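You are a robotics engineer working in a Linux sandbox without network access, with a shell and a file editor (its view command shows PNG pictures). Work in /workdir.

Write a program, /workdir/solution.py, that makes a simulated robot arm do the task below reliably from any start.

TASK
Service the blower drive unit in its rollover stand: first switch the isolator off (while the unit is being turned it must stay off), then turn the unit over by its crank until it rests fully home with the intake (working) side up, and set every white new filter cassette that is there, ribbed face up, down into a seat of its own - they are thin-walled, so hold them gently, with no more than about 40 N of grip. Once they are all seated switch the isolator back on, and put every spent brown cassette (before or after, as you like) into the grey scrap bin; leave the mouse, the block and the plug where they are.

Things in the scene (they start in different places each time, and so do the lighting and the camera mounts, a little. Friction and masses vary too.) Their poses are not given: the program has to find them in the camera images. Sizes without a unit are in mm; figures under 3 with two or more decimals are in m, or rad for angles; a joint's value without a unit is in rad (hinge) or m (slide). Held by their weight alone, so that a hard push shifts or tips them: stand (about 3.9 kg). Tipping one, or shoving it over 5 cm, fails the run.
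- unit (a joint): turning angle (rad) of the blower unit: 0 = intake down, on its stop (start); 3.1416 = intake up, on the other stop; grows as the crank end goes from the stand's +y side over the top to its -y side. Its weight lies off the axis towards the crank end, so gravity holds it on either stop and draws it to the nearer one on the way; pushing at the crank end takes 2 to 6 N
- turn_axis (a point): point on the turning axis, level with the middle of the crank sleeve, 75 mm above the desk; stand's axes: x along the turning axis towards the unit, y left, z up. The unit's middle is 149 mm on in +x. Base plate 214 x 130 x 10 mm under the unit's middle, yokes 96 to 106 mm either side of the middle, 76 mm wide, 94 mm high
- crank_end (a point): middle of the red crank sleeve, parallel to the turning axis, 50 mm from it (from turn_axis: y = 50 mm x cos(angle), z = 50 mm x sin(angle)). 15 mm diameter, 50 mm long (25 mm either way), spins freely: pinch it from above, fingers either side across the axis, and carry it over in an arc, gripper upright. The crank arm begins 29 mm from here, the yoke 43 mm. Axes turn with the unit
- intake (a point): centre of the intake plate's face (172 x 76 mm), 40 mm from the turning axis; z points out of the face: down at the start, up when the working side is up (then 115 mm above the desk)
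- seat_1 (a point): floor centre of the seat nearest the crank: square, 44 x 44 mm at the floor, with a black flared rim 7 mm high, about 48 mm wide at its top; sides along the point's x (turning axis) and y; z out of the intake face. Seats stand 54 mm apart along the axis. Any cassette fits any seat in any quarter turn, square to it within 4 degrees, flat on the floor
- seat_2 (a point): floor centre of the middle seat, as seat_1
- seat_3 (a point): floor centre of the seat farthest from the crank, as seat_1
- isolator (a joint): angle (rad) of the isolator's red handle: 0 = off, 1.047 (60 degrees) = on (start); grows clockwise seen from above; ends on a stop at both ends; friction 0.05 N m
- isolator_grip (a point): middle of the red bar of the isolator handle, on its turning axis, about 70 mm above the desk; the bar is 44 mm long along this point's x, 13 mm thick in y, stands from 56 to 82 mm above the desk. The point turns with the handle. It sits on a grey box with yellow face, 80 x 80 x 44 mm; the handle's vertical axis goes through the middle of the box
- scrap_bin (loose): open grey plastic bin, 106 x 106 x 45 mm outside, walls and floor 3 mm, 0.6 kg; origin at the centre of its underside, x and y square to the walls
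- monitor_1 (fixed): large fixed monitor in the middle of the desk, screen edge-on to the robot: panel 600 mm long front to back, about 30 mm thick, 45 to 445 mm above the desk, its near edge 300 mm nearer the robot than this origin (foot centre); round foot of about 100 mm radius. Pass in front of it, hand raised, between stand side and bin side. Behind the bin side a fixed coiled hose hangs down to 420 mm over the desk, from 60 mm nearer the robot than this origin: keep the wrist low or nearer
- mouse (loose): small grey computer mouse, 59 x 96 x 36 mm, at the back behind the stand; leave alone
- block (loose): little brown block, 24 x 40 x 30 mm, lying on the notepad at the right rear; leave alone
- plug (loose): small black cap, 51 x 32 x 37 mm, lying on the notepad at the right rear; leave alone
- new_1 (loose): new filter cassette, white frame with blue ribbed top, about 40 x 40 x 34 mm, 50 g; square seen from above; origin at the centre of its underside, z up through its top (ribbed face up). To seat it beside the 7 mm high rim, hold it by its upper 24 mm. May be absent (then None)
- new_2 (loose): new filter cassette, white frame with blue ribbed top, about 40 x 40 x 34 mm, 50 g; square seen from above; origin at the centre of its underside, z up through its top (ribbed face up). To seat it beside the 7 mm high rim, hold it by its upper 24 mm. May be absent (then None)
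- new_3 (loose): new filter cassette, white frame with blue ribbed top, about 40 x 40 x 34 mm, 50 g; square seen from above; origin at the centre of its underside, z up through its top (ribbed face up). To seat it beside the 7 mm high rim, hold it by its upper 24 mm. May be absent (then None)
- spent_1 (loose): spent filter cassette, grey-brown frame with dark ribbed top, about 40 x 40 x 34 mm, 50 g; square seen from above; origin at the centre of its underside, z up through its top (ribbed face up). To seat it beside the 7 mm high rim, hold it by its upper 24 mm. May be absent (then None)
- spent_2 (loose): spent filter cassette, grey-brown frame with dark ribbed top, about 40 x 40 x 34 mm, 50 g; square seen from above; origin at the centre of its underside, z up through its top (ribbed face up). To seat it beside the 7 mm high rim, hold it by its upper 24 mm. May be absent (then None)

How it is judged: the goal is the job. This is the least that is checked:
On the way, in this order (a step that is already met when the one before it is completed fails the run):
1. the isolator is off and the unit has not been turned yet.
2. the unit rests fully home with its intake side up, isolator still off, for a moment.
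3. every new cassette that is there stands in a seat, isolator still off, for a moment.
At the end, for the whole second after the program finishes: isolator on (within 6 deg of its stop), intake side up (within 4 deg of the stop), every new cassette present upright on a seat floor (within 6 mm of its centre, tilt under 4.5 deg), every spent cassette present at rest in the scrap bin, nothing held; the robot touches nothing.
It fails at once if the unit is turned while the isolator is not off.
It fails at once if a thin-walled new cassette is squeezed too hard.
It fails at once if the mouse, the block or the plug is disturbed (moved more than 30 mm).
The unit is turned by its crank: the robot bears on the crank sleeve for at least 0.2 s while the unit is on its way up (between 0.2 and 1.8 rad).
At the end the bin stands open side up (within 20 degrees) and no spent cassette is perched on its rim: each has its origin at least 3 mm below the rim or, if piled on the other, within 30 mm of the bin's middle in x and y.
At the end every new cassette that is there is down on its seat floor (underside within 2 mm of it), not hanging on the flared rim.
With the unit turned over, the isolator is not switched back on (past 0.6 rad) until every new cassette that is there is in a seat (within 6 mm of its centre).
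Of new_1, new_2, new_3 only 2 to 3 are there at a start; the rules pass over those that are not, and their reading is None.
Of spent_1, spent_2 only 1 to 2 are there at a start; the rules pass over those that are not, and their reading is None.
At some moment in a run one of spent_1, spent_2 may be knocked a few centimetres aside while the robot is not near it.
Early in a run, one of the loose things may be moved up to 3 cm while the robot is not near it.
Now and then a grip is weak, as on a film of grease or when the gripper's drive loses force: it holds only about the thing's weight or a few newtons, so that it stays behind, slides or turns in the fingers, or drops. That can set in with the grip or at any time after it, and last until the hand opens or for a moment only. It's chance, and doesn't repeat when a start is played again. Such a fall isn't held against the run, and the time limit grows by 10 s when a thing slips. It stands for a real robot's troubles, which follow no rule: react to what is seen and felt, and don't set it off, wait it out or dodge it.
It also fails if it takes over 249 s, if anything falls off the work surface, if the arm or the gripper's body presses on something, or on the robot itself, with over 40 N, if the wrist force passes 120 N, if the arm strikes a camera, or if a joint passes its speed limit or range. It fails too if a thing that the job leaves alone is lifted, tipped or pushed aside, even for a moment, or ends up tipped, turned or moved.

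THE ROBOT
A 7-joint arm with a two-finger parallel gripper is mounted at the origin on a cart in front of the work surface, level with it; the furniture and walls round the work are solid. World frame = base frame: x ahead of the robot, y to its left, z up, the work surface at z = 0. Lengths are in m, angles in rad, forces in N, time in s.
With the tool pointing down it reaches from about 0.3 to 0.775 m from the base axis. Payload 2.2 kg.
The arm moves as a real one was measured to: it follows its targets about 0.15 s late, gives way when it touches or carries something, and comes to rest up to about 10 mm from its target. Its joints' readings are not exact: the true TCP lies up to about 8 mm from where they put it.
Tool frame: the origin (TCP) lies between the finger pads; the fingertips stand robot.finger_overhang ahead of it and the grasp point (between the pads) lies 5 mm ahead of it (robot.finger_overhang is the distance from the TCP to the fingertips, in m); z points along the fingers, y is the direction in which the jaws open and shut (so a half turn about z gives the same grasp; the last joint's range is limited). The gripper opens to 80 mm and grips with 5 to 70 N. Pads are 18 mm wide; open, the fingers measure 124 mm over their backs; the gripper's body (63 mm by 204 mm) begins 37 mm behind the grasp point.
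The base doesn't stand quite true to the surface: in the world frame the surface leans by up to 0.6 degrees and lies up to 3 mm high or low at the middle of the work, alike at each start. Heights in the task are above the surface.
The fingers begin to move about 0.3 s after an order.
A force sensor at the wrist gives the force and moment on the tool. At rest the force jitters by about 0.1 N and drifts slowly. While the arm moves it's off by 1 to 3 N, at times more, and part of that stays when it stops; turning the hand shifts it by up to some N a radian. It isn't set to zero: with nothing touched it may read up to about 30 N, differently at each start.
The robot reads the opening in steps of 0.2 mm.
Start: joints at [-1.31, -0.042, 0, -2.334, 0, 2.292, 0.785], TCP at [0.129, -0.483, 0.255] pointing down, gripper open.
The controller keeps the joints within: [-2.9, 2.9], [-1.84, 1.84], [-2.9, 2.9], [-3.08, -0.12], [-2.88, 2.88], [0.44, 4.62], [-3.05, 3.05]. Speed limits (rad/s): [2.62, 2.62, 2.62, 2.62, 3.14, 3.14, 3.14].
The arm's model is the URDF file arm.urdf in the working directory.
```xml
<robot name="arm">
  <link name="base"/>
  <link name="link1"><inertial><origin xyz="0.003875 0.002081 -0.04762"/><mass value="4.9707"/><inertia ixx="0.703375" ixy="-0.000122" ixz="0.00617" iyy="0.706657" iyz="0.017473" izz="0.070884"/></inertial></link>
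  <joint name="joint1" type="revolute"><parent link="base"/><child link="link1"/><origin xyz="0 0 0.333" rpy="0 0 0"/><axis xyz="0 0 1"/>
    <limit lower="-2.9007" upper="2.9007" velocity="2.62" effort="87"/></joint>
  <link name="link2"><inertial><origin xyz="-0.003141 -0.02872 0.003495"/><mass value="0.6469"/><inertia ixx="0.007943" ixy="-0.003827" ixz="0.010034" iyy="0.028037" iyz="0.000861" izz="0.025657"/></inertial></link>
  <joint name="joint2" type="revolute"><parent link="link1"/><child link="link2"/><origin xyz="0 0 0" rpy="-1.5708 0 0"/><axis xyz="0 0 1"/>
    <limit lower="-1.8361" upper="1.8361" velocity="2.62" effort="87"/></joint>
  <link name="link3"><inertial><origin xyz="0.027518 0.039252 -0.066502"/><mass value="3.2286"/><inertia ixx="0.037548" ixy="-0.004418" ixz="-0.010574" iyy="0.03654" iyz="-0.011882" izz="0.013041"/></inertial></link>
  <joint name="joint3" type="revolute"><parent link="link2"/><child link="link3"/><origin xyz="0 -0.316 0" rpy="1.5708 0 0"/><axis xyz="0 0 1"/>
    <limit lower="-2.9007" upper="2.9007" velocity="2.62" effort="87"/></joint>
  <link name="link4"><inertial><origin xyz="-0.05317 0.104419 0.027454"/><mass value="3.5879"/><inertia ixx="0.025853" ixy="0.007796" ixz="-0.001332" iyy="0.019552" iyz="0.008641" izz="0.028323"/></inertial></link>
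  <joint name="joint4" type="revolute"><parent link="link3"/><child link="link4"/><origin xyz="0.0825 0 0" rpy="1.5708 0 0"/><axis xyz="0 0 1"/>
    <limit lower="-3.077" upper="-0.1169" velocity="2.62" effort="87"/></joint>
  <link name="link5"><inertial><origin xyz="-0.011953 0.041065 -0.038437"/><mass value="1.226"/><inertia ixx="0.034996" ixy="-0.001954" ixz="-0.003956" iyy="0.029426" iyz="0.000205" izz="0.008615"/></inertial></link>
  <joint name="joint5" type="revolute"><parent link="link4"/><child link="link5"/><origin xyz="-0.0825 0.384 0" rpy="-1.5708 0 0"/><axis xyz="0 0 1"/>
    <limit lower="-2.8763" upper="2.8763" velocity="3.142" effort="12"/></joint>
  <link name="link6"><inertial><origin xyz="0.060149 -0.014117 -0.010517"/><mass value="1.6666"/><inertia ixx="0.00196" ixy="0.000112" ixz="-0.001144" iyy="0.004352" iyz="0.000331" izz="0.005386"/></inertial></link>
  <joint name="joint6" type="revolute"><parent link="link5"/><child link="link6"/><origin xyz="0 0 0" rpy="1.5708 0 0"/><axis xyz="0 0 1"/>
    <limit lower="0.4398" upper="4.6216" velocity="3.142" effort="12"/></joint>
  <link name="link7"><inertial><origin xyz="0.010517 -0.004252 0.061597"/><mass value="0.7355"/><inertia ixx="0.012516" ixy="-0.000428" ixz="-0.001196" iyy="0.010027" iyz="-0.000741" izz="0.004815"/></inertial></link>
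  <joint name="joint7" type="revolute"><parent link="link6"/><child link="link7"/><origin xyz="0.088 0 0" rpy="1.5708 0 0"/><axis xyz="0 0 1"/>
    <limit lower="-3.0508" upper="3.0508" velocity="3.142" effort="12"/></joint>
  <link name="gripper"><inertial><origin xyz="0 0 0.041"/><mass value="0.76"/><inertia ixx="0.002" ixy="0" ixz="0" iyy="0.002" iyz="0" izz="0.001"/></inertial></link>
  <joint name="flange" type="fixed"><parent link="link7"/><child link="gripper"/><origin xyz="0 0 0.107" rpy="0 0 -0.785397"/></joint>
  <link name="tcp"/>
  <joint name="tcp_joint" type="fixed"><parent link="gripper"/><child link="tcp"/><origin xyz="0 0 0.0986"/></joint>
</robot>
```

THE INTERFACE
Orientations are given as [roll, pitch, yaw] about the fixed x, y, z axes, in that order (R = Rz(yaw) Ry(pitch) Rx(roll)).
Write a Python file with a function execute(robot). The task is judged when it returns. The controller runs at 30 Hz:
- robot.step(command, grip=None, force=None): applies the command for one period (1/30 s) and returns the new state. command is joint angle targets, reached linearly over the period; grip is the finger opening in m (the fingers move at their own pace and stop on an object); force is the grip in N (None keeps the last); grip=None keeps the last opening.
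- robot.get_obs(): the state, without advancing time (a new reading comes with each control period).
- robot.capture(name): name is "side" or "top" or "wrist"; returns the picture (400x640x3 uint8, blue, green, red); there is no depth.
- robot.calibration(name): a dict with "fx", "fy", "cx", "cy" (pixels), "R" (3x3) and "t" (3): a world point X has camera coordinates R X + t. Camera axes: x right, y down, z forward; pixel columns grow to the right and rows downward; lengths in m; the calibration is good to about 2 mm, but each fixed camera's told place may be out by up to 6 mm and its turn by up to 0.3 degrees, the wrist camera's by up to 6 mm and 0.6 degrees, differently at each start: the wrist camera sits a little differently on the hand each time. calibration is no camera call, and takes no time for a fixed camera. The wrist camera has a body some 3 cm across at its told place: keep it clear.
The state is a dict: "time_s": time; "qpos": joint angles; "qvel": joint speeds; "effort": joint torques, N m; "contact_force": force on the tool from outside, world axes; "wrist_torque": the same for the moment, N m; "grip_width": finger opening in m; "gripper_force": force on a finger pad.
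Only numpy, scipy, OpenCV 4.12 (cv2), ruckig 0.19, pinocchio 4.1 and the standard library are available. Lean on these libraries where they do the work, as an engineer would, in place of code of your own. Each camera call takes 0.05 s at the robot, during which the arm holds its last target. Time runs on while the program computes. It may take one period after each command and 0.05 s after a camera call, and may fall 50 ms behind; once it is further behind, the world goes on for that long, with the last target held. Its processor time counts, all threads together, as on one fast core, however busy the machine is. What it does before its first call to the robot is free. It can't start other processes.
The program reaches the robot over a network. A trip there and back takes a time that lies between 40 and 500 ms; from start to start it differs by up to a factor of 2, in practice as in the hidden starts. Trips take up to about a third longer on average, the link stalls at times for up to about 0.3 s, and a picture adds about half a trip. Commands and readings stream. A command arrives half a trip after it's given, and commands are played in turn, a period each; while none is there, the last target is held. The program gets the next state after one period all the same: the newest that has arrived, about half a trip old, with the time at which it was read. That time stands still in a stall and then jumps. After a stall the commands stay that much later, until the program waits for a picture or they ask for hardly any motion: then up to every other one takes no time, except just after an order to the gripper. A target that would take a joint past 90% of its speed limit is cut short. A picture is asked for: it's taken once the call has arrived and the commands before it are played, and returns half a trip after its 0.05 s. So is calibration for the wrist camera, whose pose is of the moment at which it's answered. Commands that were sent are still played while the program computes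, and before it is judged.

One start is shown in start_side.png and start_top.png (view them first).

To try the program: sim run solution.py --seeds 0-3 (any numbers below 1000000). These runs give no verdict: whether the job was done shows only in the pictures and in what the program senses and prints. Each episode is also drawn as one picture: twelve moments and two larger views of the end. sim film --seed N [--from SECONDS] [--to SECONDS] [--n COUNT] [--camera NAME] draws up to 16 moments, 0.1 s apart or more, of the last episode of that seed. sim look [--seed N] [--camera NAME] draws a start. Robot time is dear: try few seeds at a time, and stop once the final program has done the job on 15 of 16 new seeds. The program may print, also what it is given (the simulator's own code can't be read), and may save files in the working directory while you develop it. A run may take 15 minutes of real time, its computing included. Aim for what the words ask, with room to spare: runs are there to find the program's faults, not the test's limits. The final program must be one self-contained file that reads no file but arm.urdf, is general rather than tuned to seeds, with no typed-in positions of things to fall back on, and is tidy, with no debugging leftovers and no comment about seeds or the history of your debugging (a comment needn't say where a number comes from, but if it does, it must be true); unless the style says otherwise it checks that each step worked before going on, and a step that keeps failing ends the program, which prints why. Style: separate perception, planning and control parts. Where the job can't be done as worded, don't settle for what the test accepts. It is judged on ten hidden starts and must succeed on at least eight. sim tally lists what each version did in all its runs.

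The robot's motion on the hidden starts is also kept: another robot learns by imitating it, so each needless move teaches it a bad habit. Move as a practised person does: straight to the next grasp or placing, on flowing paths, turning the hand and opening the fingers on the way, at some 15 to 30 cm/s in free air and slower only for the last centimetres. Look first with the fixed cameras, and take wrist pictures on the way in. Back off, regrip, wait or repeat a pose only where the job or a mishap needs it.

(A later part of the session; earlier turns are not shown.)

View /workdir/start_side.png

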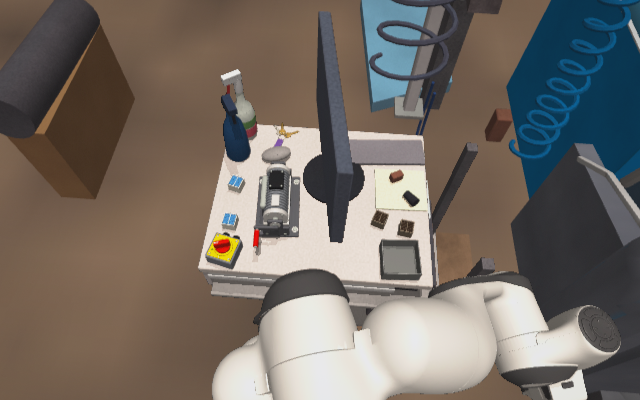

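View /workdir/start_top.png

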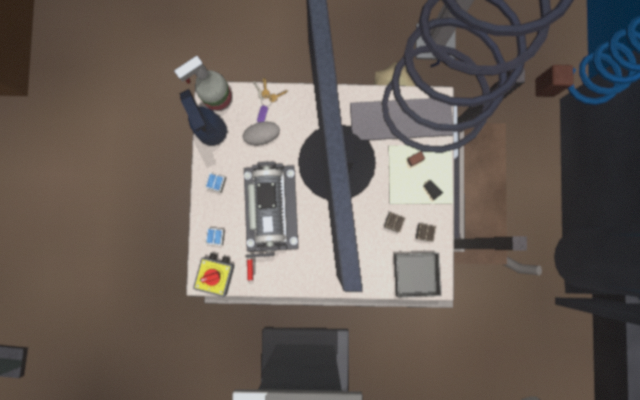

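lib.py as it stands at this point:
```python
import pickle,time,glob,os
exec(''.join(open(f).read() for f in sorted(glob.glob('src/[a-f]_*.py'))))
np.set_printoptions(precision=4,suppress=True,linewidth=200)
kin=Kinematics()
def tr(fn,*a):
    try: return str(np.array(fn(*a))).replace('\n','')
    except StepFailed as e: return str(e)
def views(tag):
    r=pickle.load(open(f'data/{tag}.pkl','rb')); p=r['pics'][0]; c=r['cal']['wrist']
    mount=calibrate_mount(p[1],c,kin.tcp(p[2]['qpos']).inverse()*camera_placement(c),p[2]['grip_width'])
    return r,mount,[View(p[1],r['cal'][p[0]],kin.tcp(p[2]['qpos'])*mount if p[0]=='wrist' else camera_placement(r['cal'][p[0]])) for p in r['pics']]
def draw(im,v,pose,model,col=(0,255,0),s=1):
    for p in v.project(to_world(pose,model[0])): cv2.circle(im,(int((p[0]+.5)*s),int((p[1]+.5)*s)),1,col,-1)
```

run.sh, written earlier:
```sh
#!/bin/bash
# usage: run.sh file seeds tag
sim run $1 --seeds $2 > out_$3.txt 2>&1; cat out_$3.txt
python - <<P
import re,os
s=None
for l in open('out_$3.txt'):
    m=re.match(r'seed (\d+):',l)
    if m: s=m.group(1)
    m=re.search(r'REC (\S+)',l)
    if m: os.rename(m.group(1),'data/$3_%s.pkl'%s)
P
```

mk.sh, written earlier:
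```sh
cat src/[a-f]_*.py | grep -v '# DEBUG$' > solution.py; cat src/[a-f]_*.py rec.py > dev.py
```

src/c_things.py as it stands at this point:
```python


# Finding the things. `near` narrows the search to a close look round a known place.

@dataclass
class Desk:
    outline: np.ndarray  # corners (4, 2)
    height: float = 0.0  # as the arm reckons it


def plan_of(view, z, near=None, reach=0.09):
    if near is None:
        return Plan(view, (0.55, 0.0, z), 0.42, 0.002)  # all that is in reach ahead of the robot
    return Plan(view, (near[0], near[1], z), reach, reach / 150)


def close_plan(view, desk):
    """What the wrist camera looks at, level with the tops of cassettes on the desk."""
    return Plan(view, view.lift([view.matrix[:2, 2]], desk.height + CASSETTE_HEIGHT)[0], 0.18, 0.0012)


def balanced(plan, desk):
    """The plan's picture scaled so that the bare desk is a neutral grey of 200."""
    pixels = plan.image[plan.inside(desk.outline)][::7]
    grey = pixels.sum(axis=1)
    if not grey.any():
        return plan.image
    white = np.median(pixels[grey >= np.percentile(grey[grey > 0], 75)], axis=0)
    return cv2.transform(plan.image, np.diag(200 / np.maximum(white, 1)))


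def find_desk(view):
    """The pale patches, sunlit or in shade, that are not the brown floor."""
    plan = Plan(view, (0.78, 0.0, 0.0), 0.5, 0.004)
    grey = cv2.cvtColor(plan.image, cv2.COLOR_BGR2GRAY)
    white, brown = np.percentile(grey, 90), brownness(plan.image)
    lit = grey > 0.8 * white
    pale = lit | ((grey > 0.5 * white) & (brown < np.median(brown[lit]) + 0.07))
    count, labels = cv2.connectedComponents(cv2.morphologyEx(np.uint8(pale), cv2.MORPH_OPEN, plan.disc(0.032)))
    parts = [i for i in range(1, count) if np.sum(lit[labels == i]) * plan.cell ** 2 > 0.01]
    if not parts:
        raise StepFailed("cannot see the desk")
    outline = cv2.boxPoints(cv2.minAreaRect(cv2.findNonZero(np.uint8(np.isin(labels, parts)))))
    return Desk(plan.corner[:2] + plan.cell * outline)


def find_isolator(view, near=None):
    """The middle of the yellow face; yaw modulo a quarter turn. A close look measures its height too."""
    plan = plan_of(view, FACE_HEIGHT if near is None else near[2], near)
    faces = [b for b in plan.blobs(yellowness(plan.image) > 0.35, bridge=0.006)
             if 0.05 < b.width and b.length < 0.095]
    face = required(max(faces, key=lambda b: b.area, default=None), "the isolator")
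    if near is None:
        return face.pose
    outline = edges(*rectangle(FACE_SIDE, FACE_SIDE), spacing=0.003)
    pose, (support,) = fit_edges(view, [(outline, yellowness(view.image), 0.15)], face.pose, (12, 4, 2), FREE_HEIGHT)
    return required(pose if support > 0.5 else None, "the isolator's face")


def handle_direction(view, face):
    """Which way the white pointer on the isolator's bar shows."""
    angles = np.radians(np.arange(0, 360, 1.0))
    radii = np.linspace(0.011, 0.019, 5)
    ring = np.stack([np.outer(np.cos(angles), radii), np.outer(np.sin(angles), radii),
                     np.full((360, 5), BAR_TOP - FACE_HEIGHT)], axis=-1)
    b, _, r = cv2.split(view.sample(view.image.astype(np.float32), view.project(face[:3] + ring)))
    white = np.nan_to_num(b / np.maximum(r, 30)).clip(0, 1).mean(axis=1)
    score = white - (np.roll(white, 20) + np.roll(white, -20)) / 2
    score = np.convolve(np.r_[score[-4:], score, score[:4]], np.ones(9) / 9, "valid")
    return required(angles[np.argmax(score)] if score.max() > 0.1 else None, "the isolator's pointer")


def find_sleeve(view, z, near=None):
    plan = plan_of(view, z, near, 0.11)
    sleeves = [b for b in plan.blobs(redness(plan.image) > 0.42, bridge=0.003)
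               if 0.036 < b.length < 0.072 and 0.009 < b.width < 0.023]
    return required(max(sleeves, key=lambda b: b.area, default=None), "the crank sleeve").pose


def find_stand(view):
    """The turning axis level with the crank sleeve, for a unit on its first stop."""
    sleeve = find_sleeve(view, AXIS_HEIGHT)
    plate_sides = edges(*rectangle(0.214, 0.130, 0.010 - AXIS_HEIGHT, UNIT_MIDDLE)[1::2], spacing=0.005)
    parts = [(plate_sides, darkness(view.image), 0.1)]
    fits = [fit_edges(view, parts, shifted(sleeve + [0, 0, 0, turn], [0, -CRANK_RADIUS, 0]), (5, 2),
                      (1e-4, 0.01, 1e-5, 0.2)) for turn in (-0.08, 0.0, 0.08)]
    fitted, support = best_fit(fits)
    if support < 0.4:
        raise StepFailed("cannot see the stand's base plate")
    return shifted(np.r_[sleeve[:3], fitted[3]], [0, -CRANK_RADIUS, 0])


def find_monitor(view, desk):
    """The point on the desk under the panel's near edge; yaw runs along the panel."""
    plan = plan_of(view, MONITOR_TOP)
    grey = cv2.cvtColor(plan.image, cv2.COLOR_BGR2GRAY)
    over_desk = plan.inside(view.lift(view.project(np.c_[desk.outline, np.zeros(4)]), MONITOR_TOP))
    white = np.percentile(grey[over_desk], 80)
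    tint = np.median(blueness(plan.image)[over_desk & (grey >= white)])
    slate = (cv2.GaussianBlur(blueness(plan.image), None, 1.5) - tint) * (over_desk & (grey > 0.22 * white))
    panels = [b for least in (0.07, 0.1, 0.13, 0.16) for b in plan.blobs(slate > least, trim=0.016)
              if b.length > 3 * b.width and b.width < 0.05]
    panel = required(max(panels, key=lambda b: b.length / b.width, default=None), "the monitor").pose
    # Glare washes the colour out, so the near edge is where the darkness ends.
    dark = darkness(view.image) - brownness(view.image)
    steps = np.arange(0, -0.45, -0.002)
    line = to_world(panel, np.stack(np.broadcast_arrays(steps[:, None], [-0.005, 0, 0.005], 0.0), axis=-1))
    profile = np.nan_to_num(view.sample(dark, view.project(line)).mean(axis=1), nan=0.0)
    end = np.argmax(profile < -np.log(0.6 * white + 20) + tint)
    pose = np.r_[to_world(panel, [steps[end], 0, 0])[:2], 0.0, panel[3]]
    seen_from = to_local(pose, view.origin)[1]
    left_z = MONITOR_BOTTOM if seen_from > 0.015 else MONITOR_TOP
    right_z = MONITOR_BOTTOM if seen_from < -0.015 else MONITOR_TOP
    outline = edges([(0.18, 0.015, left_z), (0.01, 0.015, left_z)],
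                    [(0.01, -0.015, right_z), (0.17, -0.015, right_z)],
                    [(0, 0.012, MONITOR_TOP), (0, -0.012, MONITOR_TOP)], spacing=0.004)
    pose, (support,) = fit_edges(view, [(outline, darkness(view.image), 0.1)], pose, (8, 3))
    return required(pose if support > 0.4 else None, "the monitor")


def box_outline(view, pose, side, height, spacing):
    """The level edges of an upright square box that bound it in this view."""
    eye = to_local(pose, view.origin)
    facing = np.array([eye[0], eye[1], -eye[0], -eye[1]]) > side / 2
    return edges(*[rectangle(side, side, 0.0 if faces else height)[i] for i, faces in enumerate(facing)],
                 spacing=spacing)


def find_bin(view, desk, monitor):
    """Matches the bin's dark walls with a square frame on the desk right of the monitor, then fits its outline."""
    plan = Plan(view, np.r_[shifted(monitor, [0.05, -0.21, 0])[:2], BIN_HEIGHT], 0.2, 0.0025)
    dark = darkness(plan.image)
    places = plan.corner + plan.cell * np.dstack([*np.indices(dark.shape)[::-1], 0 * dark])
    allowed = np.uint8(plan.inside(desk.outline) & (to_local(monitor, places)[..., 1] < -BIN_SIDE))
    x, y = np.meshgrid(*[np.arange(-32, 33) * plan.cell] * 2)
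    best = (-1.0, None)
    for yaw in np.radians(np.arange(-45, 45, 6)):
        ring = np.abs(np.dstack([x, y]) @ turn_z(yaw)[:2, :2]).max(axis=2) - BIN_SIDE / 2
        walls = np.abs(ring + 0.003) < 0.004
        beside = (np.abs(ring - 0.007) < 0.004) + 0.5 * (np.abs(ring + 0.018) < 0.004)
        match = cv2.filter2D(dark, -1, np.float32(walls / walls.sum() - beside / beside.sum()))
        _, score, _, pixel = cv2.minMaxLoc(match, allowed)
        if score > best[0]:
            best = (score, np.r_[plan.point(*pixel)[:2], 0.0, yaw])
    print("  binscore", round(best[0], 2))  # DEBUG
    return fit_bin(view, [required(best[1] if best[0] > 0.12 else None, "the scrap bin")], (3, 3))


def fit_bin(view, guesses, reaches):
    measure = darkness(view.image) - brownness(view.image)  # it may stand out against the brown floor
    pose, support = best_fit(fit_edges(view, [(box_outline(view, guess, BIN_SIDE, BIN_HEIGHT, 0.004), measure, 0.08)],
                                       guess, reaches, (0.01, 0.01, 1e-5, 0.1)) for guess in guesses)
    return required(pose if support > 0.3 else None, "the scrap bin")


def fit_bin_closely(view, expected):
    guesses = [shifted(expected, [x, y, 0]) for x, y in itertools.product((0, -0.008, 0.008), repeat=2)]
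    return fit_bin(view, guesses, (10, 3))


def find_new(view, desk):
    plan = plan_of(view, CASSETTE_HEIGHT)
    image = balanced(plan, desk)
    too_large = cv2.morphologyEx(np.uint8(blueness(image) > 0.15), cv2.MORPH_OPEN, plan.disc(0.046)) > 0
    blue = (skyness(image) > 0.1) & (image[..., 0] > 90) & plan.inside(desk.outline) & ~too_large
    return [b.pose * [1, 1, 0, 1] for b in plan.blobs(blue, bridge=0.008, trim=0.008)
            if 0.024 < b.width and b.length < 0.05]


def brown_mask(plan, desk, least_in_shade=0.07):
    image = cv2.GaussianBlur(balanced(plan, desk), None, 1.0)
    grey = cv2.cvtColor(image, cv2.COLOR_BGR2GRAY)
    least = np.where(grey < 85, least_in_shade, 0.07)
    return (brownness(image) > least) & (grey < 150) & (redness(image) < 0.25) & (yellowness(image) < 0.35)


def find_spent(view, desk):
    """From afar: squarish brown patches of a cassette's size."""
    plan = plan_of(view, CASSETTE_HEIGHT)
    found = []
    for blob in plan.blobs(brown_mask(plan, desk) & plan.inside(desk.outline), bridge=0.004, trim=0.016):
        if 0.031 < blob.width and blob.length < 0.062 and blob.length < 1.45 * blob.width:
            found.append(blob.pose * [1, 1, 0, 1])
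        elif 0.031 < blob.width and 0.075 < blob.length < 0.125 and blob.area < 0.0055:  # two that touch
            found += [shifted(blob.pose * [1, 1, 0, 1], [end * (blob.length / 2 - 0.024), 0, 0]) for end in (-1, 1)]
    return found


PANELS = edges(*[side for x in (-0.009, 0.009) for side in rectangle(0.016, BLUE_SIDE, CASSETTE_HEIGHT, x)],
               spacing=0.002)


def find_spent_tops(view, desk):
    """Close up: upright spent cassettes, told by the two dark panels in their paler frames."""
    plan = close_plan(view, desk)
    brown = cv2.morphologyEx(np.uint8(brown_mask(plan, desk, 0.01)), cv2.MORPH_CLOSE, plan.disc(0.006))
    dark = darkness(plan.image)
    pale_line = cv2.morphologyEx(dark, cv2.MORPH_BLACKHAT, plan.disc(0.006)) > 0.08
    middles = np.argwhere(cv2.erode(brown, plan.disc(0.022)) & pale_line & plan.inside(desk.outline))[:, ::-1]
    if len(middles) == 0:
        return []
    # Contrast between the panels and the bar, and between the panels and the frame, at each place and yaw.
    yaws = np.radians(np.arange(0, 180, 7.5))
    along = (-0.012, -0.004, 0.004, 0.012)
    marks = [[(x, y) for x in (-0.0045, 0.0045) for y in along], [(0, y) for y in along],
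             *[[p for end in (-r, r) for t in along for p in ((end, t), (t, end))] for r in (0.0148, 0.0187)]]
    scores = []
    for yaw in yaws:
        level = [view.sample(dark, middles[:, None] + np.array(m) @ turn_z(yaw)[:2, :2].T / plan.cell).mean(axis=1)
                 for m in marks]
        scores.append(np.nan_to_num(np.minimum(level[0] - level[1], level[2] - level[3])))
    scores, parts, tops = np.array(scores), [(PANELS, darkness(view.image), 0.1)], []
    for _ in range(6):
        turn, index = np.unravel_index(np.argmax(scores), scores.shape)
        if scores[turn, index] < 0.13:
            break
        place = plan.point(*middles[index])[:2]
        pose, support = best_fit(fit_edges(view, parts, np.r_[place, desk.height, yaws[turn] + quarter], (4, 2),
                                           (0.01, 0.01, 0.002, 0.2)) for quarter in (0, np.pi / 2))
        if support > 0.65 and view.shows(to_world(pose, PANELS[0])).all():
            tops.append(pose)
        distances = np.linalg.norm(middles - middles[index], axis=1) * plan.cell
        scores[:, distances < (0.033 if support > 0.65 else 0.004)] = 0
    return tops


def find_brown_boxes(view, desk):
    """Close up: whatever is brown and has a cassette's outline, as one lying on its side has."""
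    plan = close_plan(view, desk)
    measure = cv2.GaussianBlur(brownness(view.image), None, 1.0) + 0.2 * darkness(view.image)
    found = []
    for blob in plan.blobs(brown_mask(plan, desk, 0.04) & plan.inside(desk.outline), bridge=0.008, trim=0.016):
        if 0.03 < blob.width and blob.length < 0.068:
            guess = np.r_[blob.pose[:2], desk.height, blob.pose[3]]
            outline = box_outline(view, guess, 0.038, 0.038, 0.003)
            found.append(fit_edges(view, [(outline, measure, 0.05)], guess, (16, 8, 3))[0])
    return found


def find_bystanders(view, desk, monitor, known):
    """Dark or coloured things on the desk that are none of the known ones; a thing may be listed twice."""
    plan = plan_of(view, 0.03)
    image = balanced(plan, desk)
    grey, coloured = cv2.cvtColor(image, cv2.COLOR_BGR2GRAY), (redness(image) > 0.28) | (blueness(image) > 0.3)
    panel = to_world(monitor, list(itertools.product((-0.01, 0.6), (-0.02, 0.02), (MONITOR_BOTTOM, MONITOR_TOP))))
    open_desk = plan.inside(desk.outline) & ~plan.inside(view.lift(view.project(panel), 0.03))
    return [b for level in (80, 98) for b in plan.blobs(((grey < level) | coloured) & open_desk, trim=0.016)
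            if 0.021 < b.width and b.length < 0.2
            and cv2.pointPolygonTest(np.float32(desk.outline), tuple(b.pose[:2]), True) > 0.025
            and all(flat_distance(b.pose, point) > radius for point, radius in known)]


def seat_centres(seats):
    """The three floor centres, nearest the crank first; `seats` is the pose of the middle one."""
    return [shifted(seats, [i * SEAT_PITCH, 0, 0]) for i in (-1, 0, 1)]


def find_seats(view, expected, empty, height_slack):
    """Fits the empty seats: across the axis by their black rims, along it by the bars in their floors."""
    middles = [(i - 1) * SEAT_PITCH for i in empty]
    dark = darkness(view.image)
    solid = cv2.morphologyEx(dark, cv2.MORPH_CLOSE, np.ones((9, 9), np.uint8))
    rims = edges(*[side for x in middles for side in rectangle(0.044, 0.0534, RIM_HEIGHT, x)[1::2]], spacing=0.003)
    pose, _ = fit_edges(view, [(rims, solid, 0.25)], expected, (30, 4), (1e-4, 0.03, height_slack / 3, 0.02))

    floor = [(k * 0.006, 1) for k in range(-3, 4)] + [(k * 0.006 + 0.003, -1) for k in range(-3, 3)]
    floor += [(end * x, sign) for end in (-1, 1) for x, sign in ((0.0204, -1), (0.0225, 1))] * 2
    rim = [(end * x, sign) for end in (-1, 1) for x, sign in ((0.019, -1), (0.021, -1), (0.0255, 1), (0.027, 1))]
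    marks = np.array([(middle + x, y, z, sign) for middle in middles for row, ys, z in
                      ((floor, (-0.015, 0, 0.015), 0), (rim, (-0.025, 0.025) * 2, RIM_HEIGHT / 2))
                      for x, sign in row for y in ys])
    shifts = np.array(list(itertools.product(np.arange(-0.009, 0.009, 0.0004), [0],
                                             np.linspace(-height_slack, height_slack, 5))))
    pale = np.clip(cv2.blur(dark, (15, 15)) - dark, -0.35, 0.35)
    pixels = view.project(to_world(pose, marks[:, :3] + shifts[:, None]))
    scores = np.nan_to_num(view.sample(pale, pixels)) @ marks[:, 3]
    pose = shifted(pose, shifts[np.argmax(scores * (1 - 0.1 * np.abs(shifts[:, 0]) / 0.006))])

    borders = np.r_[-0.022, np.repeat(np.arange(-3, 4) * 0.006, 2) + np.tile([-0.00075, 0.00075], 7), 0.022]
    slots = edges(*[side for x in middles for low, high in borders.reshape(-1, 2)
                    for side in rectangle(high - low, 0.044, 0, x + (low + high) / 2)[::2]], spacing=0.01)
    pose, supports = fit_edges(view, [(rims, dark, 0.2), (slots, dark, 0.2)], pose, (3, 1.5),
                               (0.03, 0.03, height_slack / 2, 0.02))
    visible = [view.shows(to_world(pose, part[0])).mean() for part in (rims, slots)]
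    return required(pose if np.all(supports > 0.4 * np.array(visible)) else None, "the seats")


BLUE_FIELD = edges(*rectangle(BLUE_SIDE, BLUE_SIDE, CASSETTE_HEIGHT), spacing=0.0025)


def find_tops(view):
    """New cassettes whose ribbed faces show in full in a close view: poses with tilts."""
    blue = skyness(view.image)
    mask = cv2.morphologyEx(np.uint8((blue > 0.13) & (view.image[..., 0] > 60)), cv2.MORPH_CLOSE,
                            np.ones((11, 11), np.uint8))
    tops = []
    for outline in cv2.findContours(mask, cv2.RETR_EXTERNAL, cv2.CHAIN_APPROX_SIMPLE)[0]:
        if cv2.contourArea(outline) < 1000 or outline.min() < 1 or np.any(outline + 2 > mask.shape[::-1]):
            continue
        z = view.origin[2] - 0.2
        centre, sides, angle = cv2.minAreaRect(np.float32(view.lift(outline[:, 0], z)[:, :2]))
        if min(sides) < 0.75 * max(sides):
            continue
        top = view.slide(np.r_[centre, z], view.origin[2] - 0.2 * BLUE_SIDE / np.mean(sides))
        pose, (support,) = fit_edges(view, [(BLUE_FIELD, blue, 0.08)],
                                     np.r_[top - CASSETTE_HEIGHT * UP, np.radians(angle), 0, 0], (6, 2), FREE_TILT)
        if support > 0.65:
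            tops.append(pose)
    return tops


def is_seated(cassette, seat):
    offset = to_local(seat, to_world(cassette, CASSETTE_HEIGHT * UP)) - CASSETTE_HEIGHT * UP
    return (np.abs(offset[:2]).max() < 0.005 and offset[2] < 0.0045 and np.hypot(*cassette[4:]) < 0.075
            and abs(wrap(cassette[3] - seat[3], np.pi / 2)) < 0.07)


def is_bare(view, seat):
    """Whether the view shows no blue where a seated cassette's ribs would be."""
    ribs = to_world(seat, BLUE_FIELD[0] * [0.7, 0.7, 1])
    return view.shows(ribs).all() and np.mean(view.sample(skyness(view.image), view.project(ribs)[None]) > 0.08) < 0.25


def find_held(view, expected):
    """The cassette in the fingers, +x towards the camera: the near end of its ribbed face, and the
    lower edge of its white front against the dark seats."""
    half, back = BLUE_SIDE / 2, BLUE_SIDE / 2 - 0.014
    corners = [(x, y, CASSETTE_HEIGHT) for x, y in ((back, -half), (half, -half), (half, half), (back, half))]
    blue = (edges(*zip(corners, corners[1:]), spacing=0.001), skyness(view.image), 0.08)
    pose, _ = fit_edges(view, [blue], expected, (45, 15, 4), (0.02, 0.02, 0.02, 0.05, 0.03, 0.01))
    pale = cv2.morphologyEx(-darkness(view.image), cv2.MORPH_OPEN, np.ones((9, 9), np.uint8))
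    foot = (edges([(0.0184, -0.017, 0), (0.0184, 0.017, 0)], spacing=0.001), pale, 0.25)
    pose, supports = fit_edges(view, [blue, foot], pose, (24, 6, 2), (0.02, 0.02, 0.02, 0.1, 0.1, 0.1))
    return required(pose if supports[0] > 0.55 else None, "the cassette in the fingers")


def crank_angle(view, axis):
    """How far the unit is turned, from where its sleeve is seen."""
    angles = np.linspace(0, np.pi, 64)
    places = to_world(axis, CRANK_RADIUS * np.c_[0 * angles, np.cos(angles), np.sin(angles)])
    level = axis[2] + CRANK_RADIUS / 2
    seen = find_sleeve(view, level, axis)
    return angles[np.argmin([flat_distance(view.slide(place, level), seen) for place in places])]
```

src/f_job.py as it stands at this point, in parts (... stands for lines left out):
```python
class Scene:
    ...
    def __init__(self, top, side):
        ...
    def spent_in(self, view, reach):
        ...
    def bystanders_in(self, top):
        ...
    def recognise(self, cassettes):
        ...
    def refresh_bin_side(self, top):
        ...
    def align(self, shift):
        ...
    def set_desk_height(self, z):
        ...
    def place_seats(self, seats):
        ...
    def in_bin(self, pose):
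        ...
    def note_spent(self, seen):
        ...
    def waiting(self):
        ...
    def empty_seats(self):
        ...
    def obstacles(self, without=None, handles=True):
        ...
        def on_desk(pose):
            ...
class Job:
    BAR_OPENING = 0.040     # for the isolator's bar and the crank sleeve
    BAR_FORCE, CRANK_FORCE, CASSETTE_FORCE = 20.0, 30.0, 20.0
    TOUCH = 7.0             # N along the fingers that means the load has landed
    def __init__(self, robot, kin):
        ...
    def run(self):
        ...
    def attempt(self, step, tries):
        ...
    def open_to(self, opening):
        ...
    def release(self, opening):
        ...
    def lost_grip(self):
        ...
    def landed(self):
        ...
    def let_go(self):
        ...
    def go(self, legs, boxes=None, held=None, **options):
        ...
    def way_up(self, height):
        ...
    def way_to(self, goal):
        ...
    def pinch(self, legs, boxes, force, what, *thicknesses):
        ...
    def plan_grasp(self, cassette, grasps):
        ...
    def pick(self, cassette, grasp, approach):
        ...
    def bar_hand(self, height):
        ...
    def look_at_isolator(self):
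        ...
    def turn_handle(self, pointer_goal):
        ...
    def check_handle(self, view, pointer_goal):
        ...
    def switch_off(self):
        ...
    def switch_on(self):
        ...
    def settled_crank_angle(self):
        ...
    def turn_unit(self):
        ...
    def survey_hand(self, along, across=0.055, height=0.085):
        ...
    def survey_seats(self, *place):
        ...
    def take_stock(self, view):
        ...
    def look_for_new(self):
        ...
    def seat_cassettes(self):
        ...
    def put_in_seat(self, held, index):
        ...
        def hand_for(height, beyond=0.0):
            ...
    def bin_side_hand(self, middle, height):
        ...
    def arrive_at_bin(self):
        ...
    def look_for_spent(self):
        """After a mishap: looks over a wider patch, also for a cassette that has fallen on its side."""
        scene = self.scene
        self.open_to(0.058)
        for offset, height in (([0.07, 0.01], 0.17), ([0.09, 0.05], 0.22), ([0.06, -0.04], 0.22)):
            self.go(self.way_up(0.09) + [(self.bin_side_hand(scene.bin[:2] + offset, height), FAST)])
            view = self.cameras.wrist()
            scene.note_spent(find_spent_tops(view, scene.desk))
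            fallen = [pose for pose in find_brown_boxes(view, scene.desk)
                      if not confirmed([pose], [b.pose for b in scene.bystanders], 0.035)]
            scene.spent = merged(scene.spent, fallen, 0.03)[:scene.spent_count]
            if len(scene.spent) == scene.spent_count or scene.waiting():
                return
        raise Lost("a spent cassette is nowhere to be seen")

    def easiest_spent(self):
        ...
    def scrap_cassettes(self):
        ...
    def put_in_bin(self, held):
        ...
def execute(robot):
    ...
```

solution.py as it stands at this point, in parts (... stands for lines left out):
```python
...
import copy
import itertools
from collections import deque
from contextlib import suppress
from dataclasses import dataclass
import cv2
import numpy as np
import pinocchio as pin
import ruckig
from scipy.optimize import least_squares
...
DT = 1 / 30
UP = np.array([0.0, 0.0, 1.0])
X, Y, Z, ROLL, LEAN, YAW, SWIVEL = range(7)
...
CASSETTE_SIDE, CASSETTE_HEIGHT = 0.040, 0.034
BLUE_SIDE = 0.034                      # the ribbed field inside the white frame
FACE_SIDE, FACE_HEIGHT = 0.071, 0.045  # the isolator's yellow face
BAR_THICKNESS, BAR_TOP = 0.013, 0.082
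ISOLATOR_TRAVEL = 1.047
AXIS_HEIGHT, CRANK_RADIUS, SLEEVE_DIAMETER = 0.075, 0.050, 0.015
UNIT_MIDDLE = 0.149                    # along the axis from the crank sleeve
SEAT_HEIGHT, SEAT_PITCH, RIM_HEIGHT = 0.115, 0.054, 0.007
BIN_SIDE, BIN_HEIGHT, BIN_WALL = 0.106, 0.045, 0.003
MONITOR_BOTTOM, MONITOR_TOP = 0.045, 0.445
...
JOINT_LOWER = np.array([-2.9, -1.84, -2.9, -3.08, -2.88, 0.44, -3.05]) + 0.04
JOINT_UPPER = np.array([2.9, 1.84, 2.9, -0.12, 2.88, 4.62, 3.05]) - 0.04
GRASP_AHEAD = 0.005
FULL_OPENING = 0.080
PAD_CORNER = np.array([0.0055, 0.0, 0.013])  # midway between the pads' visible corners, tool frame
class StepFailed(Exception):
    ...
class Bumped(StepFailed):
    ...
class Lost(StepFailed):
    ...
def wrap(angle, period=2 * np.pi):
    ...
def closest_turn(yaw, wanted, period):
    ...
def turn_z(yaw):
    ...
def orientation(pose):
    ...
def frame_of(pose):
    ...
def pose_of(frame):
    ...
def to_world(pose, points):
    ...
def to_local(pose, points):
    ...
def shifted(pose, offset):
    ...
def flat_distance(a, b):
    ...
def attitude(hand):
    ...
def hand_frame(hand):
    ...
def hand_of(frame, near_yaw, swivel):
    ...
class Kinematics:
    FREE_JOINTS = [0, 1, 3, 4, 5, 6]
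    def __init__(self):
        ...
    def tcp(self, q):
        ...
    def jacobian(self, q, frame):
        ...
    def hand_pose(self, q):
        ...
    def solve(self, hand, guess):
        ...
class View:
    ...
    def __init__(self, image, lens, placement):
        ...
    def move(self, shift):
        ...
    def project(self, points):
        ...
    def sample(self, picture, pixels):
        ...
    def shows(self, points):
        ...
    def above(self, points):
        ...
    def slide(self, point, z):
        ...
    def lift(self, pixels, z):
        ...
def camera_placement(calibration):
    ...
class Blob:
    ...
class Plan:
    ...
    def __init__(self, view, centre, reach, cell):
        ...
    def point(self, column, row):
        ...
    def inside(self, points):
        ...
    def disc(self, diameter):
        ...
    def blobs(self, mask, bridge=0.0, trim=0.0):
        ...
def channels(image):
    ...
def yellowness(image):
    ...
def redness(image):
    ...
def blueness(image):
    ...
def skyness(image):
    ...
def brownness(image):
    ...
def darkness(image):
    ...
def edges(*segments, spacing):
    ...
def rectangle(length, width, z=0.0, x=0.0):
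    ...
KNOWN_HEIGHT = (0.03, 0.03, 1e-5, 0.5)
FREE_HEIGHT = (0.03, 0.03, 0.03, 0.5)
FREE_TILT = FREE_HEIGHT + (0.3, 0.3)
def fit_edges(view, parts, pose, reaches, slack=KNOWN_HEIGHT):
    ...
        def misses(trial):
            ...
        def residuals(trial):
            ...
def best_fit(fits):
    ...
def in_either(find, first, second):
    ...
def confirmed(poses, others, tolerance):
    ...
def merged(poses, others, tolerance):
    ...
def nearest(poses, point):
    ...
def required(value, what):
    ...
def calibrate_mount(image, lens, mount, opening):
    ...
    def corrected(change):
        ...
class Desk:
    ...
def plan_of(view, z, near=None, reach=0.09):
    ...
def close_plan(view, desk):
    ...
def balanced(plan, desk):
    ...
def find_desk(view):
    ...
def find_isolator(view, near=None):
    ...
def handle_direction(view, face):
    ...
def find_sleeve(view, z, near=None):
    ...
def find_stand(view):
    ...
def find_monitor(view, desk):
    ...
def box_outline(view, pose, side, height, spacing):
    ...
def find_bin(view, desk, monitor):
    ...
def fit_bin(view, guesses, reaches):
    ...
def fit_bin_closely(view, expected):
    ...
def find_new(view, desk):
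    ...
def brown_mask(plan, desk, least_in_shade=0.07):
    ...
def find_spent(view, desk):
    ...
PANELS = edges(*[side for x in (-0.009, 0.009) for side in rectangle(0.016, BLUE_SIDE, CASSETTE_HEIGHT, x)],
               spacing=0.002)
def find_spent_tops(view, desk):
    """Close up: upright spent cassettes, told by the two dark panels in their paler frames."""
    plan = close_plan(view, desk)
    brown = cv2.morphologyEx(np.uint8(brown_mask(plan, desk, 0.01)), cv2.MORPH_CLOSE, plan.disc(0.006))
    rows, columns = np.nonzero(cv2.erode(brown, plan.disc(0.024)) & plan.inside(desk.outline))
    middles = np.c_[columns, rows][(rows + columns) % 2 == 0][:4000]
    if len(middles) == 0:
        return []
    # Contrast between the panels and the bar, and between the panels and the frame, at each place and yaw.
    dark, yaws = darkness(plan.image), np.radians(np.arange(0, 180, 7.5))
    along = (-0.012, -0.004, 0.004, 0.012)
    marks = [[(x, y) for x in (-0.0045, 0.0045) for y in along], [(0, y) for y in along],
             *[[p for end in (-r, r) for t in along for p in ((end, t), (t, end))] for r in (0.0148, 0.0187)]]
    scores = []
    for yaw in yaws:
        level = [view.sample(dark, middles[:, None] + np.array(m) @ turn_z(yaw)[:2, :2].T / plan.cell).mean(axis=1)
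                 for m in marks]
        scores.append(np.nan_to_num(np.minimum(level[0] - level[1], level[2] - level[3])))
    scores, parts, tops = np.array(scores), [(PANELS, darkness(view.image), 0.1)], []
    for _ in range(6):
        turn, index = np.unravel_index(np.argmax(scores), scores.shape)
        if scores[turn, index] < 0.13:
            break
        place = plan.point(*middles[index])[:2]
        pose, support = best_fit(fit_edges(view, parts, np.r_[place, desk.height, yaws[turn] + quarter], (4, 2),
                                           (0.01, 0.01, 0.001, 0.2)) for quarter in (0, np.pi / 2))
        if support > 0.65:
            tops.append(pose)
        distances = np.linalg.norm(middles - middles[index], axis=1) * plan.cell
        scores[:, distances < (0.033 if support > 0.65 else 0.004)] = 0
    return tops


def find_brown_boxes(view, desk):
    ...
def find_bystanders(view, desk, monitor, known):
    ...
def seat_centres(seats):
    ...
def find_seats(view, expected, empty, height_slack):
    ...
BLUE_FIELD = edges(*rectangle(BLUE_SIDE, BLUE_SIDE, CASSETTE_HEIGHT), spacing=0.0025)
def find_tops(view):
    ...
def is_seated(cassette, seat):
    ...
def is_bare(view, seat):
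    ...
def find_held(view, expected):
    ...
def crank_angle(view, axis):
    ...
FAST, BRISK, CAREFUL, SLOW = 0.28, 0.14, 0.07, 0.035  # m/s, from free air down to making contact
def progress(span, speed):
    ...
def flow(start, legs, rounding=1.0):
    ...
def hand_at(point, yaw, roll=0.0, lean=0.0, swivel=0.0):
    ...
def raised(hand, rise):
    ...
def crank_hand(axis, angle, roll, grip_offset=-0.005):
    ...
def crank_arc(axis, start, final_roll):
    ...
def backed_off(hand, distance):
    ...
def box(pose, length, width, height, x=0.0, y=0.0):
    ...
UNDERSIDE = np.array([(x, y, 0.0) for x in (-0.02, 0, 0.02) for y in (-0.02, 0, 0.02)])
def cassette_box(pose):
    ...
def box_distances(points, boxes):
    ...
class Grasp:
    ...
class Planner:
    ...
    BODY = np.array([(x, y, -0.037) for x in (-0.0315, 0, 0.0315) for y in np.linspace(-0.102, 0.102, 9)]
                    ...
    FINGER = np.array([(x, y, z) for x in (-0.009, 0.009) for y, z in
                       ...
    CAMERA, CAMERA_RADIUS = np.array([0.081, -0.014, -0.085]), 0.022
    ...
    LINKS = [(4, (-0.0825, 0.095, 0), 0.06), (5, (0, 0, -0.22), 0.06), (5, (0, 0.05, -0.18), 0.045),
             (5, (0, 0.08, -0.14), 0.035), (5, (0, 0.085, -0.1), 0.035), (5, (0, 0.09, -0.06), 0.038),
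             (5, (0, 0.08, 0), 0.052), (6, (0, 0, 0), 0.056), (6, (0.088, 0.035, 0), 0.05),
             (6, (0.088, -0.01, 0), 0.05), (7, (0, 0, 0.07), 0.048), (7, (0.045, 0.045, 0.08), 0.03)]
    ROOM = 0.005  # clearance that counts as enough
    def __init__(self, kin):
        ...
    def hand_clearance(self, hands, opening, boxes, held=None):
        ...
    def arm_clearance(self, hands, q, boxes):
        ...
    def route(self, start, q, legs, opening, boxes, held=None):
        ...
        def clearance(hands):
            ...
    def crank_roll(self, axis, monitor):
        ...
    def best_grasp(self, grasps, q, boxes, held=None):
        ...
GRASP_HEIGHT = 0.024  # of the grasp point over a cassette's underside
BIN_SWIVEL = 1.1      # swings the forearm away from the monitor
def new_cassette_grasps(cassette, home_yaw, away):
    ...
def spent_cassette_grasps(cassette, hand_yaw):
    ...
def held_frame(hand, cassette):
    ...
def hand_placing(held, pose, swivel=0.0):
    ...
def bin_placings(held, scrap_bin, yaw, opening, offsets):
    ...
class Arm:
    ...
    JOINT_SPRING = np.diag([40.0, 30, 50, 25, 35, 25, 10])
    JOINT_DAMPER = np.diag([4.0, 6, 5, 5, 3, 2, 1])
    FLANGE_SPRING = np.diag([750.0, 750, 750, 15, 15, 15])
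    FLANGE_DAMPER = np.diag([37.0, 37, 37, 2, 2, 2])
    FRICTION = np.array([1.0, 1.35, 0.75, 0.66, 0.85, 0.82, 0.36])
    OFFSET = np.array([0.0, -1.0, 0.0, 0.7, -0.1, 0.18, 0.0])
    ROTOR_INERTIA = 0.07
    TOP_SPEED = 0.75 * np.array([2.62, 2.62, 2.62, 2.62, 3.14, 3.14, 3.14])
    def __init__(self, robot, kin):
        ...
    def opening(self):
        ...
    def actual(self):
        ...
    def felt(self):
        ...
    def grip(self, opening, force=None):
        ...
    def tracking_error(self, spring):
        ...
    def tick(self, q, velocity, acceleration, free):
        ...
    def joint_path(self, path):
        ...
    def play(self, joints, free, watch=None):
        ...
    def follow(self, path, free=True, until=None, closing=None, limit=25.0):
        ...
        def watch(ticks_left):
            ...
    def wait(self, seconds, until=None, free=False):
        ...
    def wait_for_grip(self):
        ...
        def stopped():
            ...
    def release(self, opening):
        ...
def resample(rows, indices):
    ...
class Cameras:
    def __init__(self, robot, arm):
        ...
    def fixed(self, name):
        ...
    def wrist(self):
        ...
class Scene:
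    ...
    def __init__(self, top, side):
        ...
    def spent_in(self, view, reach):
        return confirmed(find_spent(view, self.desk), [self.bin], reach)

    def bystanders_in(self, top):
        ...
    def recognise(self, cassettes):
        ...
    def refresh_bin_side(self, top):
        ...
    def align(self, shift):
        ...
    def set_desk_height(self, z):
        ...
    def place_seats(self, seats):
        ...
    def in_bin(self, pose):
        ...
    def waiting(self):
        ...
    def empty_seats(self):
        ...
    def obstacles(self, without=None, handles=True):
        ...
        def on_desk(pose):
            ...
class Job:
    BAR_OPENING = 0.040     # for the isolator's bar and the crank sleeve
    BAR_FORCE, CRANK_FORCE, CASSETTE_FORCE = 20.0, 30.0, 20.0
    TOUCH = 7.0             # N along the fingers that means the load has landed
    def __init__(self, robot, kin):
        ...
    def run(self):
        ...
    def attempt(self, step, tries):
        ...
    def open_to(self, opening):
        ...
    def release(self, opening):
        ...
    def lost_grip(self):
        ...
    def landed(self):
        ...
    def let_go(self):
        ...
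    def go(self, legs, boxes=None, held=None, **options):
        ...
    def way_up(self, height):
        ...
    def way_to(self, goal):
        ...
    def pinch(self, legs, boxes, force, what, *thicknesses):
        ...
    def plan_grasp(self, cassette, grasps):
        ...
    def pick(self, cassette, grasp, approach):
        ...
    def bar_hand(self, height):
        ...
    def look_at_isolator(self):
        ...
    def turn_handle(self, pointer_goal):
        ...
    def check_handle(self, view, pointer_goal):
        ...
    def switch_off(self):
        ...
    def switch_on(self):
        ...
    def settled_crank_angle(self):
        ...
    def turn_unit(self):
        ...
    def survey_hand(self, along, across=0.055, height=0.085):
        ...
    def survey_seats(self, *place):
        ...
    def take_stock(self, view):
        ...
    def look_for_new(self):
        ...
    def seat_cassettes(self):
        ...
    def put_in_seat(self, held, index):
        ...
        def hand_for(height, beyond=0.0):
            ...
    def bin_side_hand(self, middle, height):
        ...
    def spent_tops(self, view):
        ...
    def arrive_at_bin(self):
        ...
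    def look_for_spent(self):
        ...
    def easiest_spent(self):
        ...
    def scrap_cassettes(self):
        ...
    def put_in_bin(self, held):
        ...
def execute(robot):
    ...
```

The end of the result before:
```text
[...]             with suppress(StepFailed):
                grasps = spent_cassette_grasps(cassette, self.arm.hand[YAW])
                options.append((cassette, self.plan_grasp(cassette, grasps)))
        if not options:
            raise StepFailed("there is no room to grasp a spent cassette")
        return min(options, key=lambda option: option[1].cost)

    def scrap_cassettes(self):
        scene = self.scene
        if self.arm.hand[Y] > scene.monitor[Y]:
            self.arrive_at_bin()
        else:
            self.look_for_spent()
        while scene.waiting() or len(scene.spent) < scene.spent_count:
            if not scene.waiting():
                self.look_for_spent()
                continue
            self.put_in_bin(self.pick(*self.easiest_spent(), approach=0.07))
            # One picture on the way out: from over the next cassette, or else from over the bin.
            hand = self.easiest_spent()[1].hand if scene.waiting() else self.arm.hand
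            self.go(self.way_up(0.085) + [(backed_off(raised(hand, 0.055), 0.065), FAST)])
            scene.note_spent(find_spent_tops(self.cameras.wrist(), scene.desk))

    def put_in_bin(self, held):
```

```bash
cd /workdir && cat > t19.py <<'E'
from lib import *
import lib,io,contextlib
_b=lib.best_fit; log=[]
def bf(f):
    p,s=_b(f); log.append(round(float(s),2)); return p,s
for f in sorted(glob.glob('data/[ri][3-9]_*.pkl')):
    r,m,V=views(f[5:-4]); lib.best_fit=_b
    with contextlib.redirect_stdout(io.StringIO()): sc=Scene(V[1],V[2])
    lib.best_fit=bf
    sc.desk.height=0.0105; sc.desk.outline+=[0.003,-0.005]; i=max(k for k,p in enumerate(r['pics']) if p[0]=='top'); out=[]
    for v in V[i+1:] if i>2 else []:
        log.clear(); n=len(find_spent_tops(v,sc.desk)); out.append((n,[x for x in log if x>0.45]))
    print(f[5:-4],*out)
E
python t19.py
```

```text
i3_17 (1, [0.81]) (0, []) (0, []) (0, []) (0, []) (0, [])
i3_18 (1, [0.94]) (0, []) (0, [])
r3_1 (2, [0.92, 0.8]) (2, [0.83, 0.89]) (2, [0.96, 0.83]) (2, [0.89, 1.0])
r3_3 (2, [0.99, 0.93]) (2, [0.85, 1.0]) (2, [0.95, 1.0])
r3_5 (1, [0.93]) (1, [0.99])
r4_5 (1, [0.95]) (1, [1.0])
r4_6 (2, [0.94, 0.91]) (0, []) (1, [0.98]) (2, [0.87, 1.0]) (0, [0.71])
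r4_7 (2, [1.0, 0.92]) (2, [1.0, 0.84]) (2, [1.0, 0.99])
r4_8 (1, [0.99, 0.47]) (1, [1.0])
r5_10 (1, [0.94]) (1, [1.0])
r5_11
r5_12 (2, [0.88, 0.81]) (1, [0.99]) (2, [1.0, 0.93])
r5_9 (1, [0.71]) (1, [0.87])
r6_11 (2, [0.98, 1.0]) (1, [1.0, 0.95]) (2, [1.0, 1.0])
r6_13 (2, [0.99, 0.93]) (2, [1.0, 0.88]) (2, [1.0, 1.0])
r6_14 (2, [1.0, 0.81]) (2, [0.86, 0.7]) (2, [0.8, 0.77]) (2, [1.0, 0.88])
r6_15 (2, [0.6, 0.92, 0.94]) (2, [0.92, 1.0]) (2, [0.94, 1.0])
r6_177 (2, [0.96, 0.83]) (2, [1.0, 0.99]) (2, [0.97, 0.99])
r7_302 (2, [0.94, 0.91]) (2, [0.67, 1.0]) (2, [0.95, 1.0, 0.62, 0.59, 0.5]) (0, [0.6, 0.59, 0.53]) (0, [0.52, 0.59]) (0, [])
```

```bash
cd /workdir && python - <<'E'
def sub(f,a,b):
    s=open(f).read(); assert s.count(a)==1,(f,a,s.count(a)); open(f,'w').write(s.replace(a,b))
f='src/c_things.py'
sub(f,'''        if support > 0.65 and view.shows(to_world(pose, PANELS[0])).all():
            tops.append(pose)
''','''        # At the picture's border a side face can pass for a panel, so more is asked there.
        found = support > (0.65 if view.shows(to_world(pose, PANELS[0] * [2, 2, 1])).all() else 0.8)
        if found:
            tops.append(pose)
''')
sub(f,'(0.033 if support > 0.65 else 0.004)','(0.033 if found else 0.004)')
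f='src/f_job.py'
sub(f,'merged(scene.spent, fallen, 0.03)','merged(scene.spent, sorted(fallen, key=scene.in_bin), 0.03)')
sub(f,'''        return confirmed(find_spent(view, self.desk), [self.bin], reach)
''','''        return [pose for pose in confirmed(find_spent(view, self.desk), [self.bin], reach) if not self.in_bin(pose)]
''')
E
python t19.py | tail -9; sh mk.sh; awk 'length>120' solution.py; ./run.sh dev.py 302,304,305,306 r8 | grep -v "^      \(seats\|short\|held\|binsc\|top\)"
```

```text
r5_11
r5_12 (2, [0.88, 0.81]) (1, [0.99]) (2, [1.0, 0.93])
r5_9 (1, [0.71]) (1, [0.87])
r6_11 (2, [0.98, 1.0]) (2, [1.0, 0.95]) (2, [1.0, 1.0])
r6_13 (2, [0.99, 0.93]) (2, [1.0, 0.88]) (2, [1.0, 1.0])
r6_14 (2, [1.0, 0.81]) (1, [0.86, 0.7]) (2, [0.8, 0.77]) (2, [1.0, 0.88])
r6_15 (2, [0.6, 0.92, 0.94]) (2, [0.92, 1.0]) (2, [0.94, 1.0])
r6_177 (2, [0.96, 0.83]) (2, [1.0, 0.99]) (2, [0.97, 0.99])
r7_302 (2, [0.94, 0.91]) (1, [0.67, 1.0, 0.7, 0.47, 0.5]) (2, [0.95, 1.0, 0.62, 0.59, 0.5]) (0, [0.6, 0.59, 0.53]) (0, [0.52, 0.59]) (0, [])
seed 302: ran (56.52 s, 0.56 s of it while the program computed)
  peaks (forces smoothed over 0.04 s; joint_speed as a share of its limit): {'wrist_N': 14.87, 'joint_speed': 0.54}
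  printed:
      handle 0.018
      roll 0.30000000000000004 [0.4512 0.0701 0.0829 0.0364]
      grasp [0.678 0.229 0.035 0.    0.    2.865 0.   ] [0.0038 0.0135 0.024 ] 0.08 [0.00844625] 0.025
      grasp [0.602 0.22  0.035 0.1   0.1   3.068 0.   ] [0.001  0.014  0.0245] 0.08 [0.00797106] 0.075
      handle 0.016
      bin [ 0.4505 -0.3048  0.0105 -0.0218] [ 0.0002  0.0002 -0.     -0.0156] [[-0.0048, -0.0105], [-0.0034, -0.0104]]
      spent [[0.5973, -0.2308, 0.0146, 1.867], [0.5676, -0.3224, 0.0107, 1.6609]]
      grasp [ 0.568 -0.322  0.033  0.     0.3    1.661  1.1  ] [0.     0.     0.0225] 0.058 [0.00881288] 0.07
      place [0.45, -0.328, 0.041, -0.0, 0.299, 1.55, 1.1] [0.0065]
      spent [[0.4558, -0.3268, 0.0167, 1.5766], [0.6003, -0.2299, 0.0093, 1.8599]]
      grasp [ 0.6   -0.23   0.032  0.     0.3    1.86   1.1  ] [0.     0.     0.0225] 0.058 [0.0103978] 0.041
      place [0.451, -0.281, 0.041, -0.0, 0.298, 1.549, 1.1] [0.00497127]
      spent [[0.4519, -0.3292, 0.0116, 1.5845], [0.4522, -0.2814, 0.0095, 1.5614]]
    REC data/run378851782943.pkl
seed 304: ran (55.58 s, 0.47 s of it while the program computed)
  peaks (forces smoothed over 0.04 s; joint_speed as a share of its limit): {'wrist_N': 15.65, 'joint_speed': 0.55}
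  printed:
      handle 0.011
      roll 0.2 [0.4595 0.075  0.0832 0.0168]
      grasp [0.676 0.221 0.035 0.1   0.    3.056 0.   ] [0.0012 0.0139 0.0245] 0.08 [0.00804453] 0.024
      grasp [0.602 0.225 0.034 0.    0.1   2.924 0.   ] [0.003  0.0137 0.024 ] 0.08 [0.00511656] 0.064
    31.8 s, seat_cassettes: the cassette does not stand in its seat
      handle 0.024
      bin [ 0.454  -0.32    0.0105 -0.0335] [ 0.0022  0.0017 -0.     -0.0209] [[-0.0021, -0.0091], [-0.0029, -0.0087]]
      spent [[0.5605, -0.2339, 0.0122, 1.8476], [0.5601, -0.3227, 0.0112, 1.4452]]
      grasp [ 0.56  -0.323  0.033  0.     0.15   1.445  1.1  ] [0.     0.     0.0217] 0.058 [0.00586677] 0.071
      place [0.453, -0.344, 0.04, -0.0, 0.147, 1.537, 1.1] [0.0065]
      spent [[0.5578, -0.2345, 0.0095, 1.8716], [0.4567, -0.3435, 0.0134, 1.5606]]
      grasp [ 0.558 -0.235  0.032  0.     0.3    1.872  1.1  ] [0.     0.     0.0225] 0.058 [0.00661251] 0.039
      place [0.455, -0.297, 0.041, -0.002, 0.299, 1.538, 1.1] [0.0065]
      spent [[0.4549, -0.3438, 0.0121, 1.5675], [0.456, -0.2985, 0.0111, 1.5496]]
    REC data/run380594563765.pkl
seed 305: ran (63.06 s, 0.59 s of it while the program computed)
  peaks (forces smoothed over 0.04 s; joint_speed as a share of its limit): {'wrist_N': 24.66, 'joint_speed': 0.54}
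  printed:
      handle 0.026
      roll 0.1 [ 0.4601  0.0825  0.0835 -0.0253]
      grasp [0.667 0.226 0.034 0.    0.1   3.282 0.   ] [-0.002   0.0139  0.024 ] 0.08 [0.00778957] 0.011
      grasp [0.608 0.225 0.034 0.    0.1   3.292 0.   ] [-0.0015  0.0099  0.024 ] 0.076 [0.00704392] 0.068
      grasp [0.536 0.224 0.034 0.    0.1   3.123 0.   ] [0.0002 0.01   0.024 ] 0.08 [0.00723436] 0.064
    34.7 s, seat_cassettes: the cassette slipped out of the fingers
      grasp [0.533 0.225 0.034 0.    0.1   3.162 0.   ] [0.    0.    0.024] 0.056 [0.00851469] 0.066
      handle 0.027
      bin [ 0.4444 -0.2796  0.0104  0.0765] [ 0.0105  0.0004 -0.     -0.002 ] [[-0.0127, -0.0101]]
      spent [[0.5803, -0.2741, 0.0106, 1.6077]]
      grasp [ 0.58  -0.274  0.033  0.     0.3    1.608  1.1  ] [0.     0.     0.0225] 0.058 [0.00608701] 0.07
    52.9 s, scrap_cassettes: the fingers shut to 58 mm on a cassette
      spent [[0.5864, -0.2733, 0.0144, 1.6355]]
      grasp [ 0.586 -0.273  0.037  0.     0.3    1.635  1.1  ] [0.     0.     0.0225] 0.058 [0.00941571] 0.072
      place [0.444, -0.279, 0.041, -0.001, 0.3, 1.648, 1.1] [0.00699807]
      spent [[0.4449, -0.2802, 0.0107, 1.6593]]
    REC data/run393166427534.pkl
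seed 306: ran (48.18 s, 0.43 s of it while the program computed)
  peaks (forces smoothed over 0.04 s; joint_speed as a share of its limit): {'wrist_N': 14.81, 'joint_speed': 0.57}
  printed:
      handle 0.01
      roll 0.4 [0.4598 0.0634 0.0831 0.057 ]
      grasp [ 0.611  0.19   0.034 -0.     0.1    1.431  0.   ] [0.    0.    0.024] 0.056 [0.01028459] 0.029
      grasp [0.538 0.222 0.034 0.    0.1   3.432 0.   ] [0.    0.    0.024] 0.056 [0.01454446] 0.061
      handle 0.025
      bin [ 0.4522 -0.3013  0.0103  0.0158] [-0.0004  0.0006 -0.     -0.0066] [[-0.001, -0.011]]
      spent [[0.5654, -0.3238, 0.0112, 1.271]]
      grasp [ 0.565 -0.324  0.033  0.     0.15   1.271  1.1  ] [0.     0.     0.0218] 0.058 [0.00938285] 0.072
      place [0.452, -0.302, 0.039, 0.0, 0.146, 1.586, 1.1] [0.0069981]
      spent [[0.4542, -0.2995, 0.0117, 1.5868]]
    REC data/run375105850287.pkl
seed 302 drawn, picture: /workdir/pics/film_148_302.png
seed 304 drawn, picture: /workdir/pics/film_148_304.png
seed 305 drawn, picture: /workdir/pics/film_148_305.png
seed 306 drawn, picture: /workdir/pics/film_148_306.png
4 run
```

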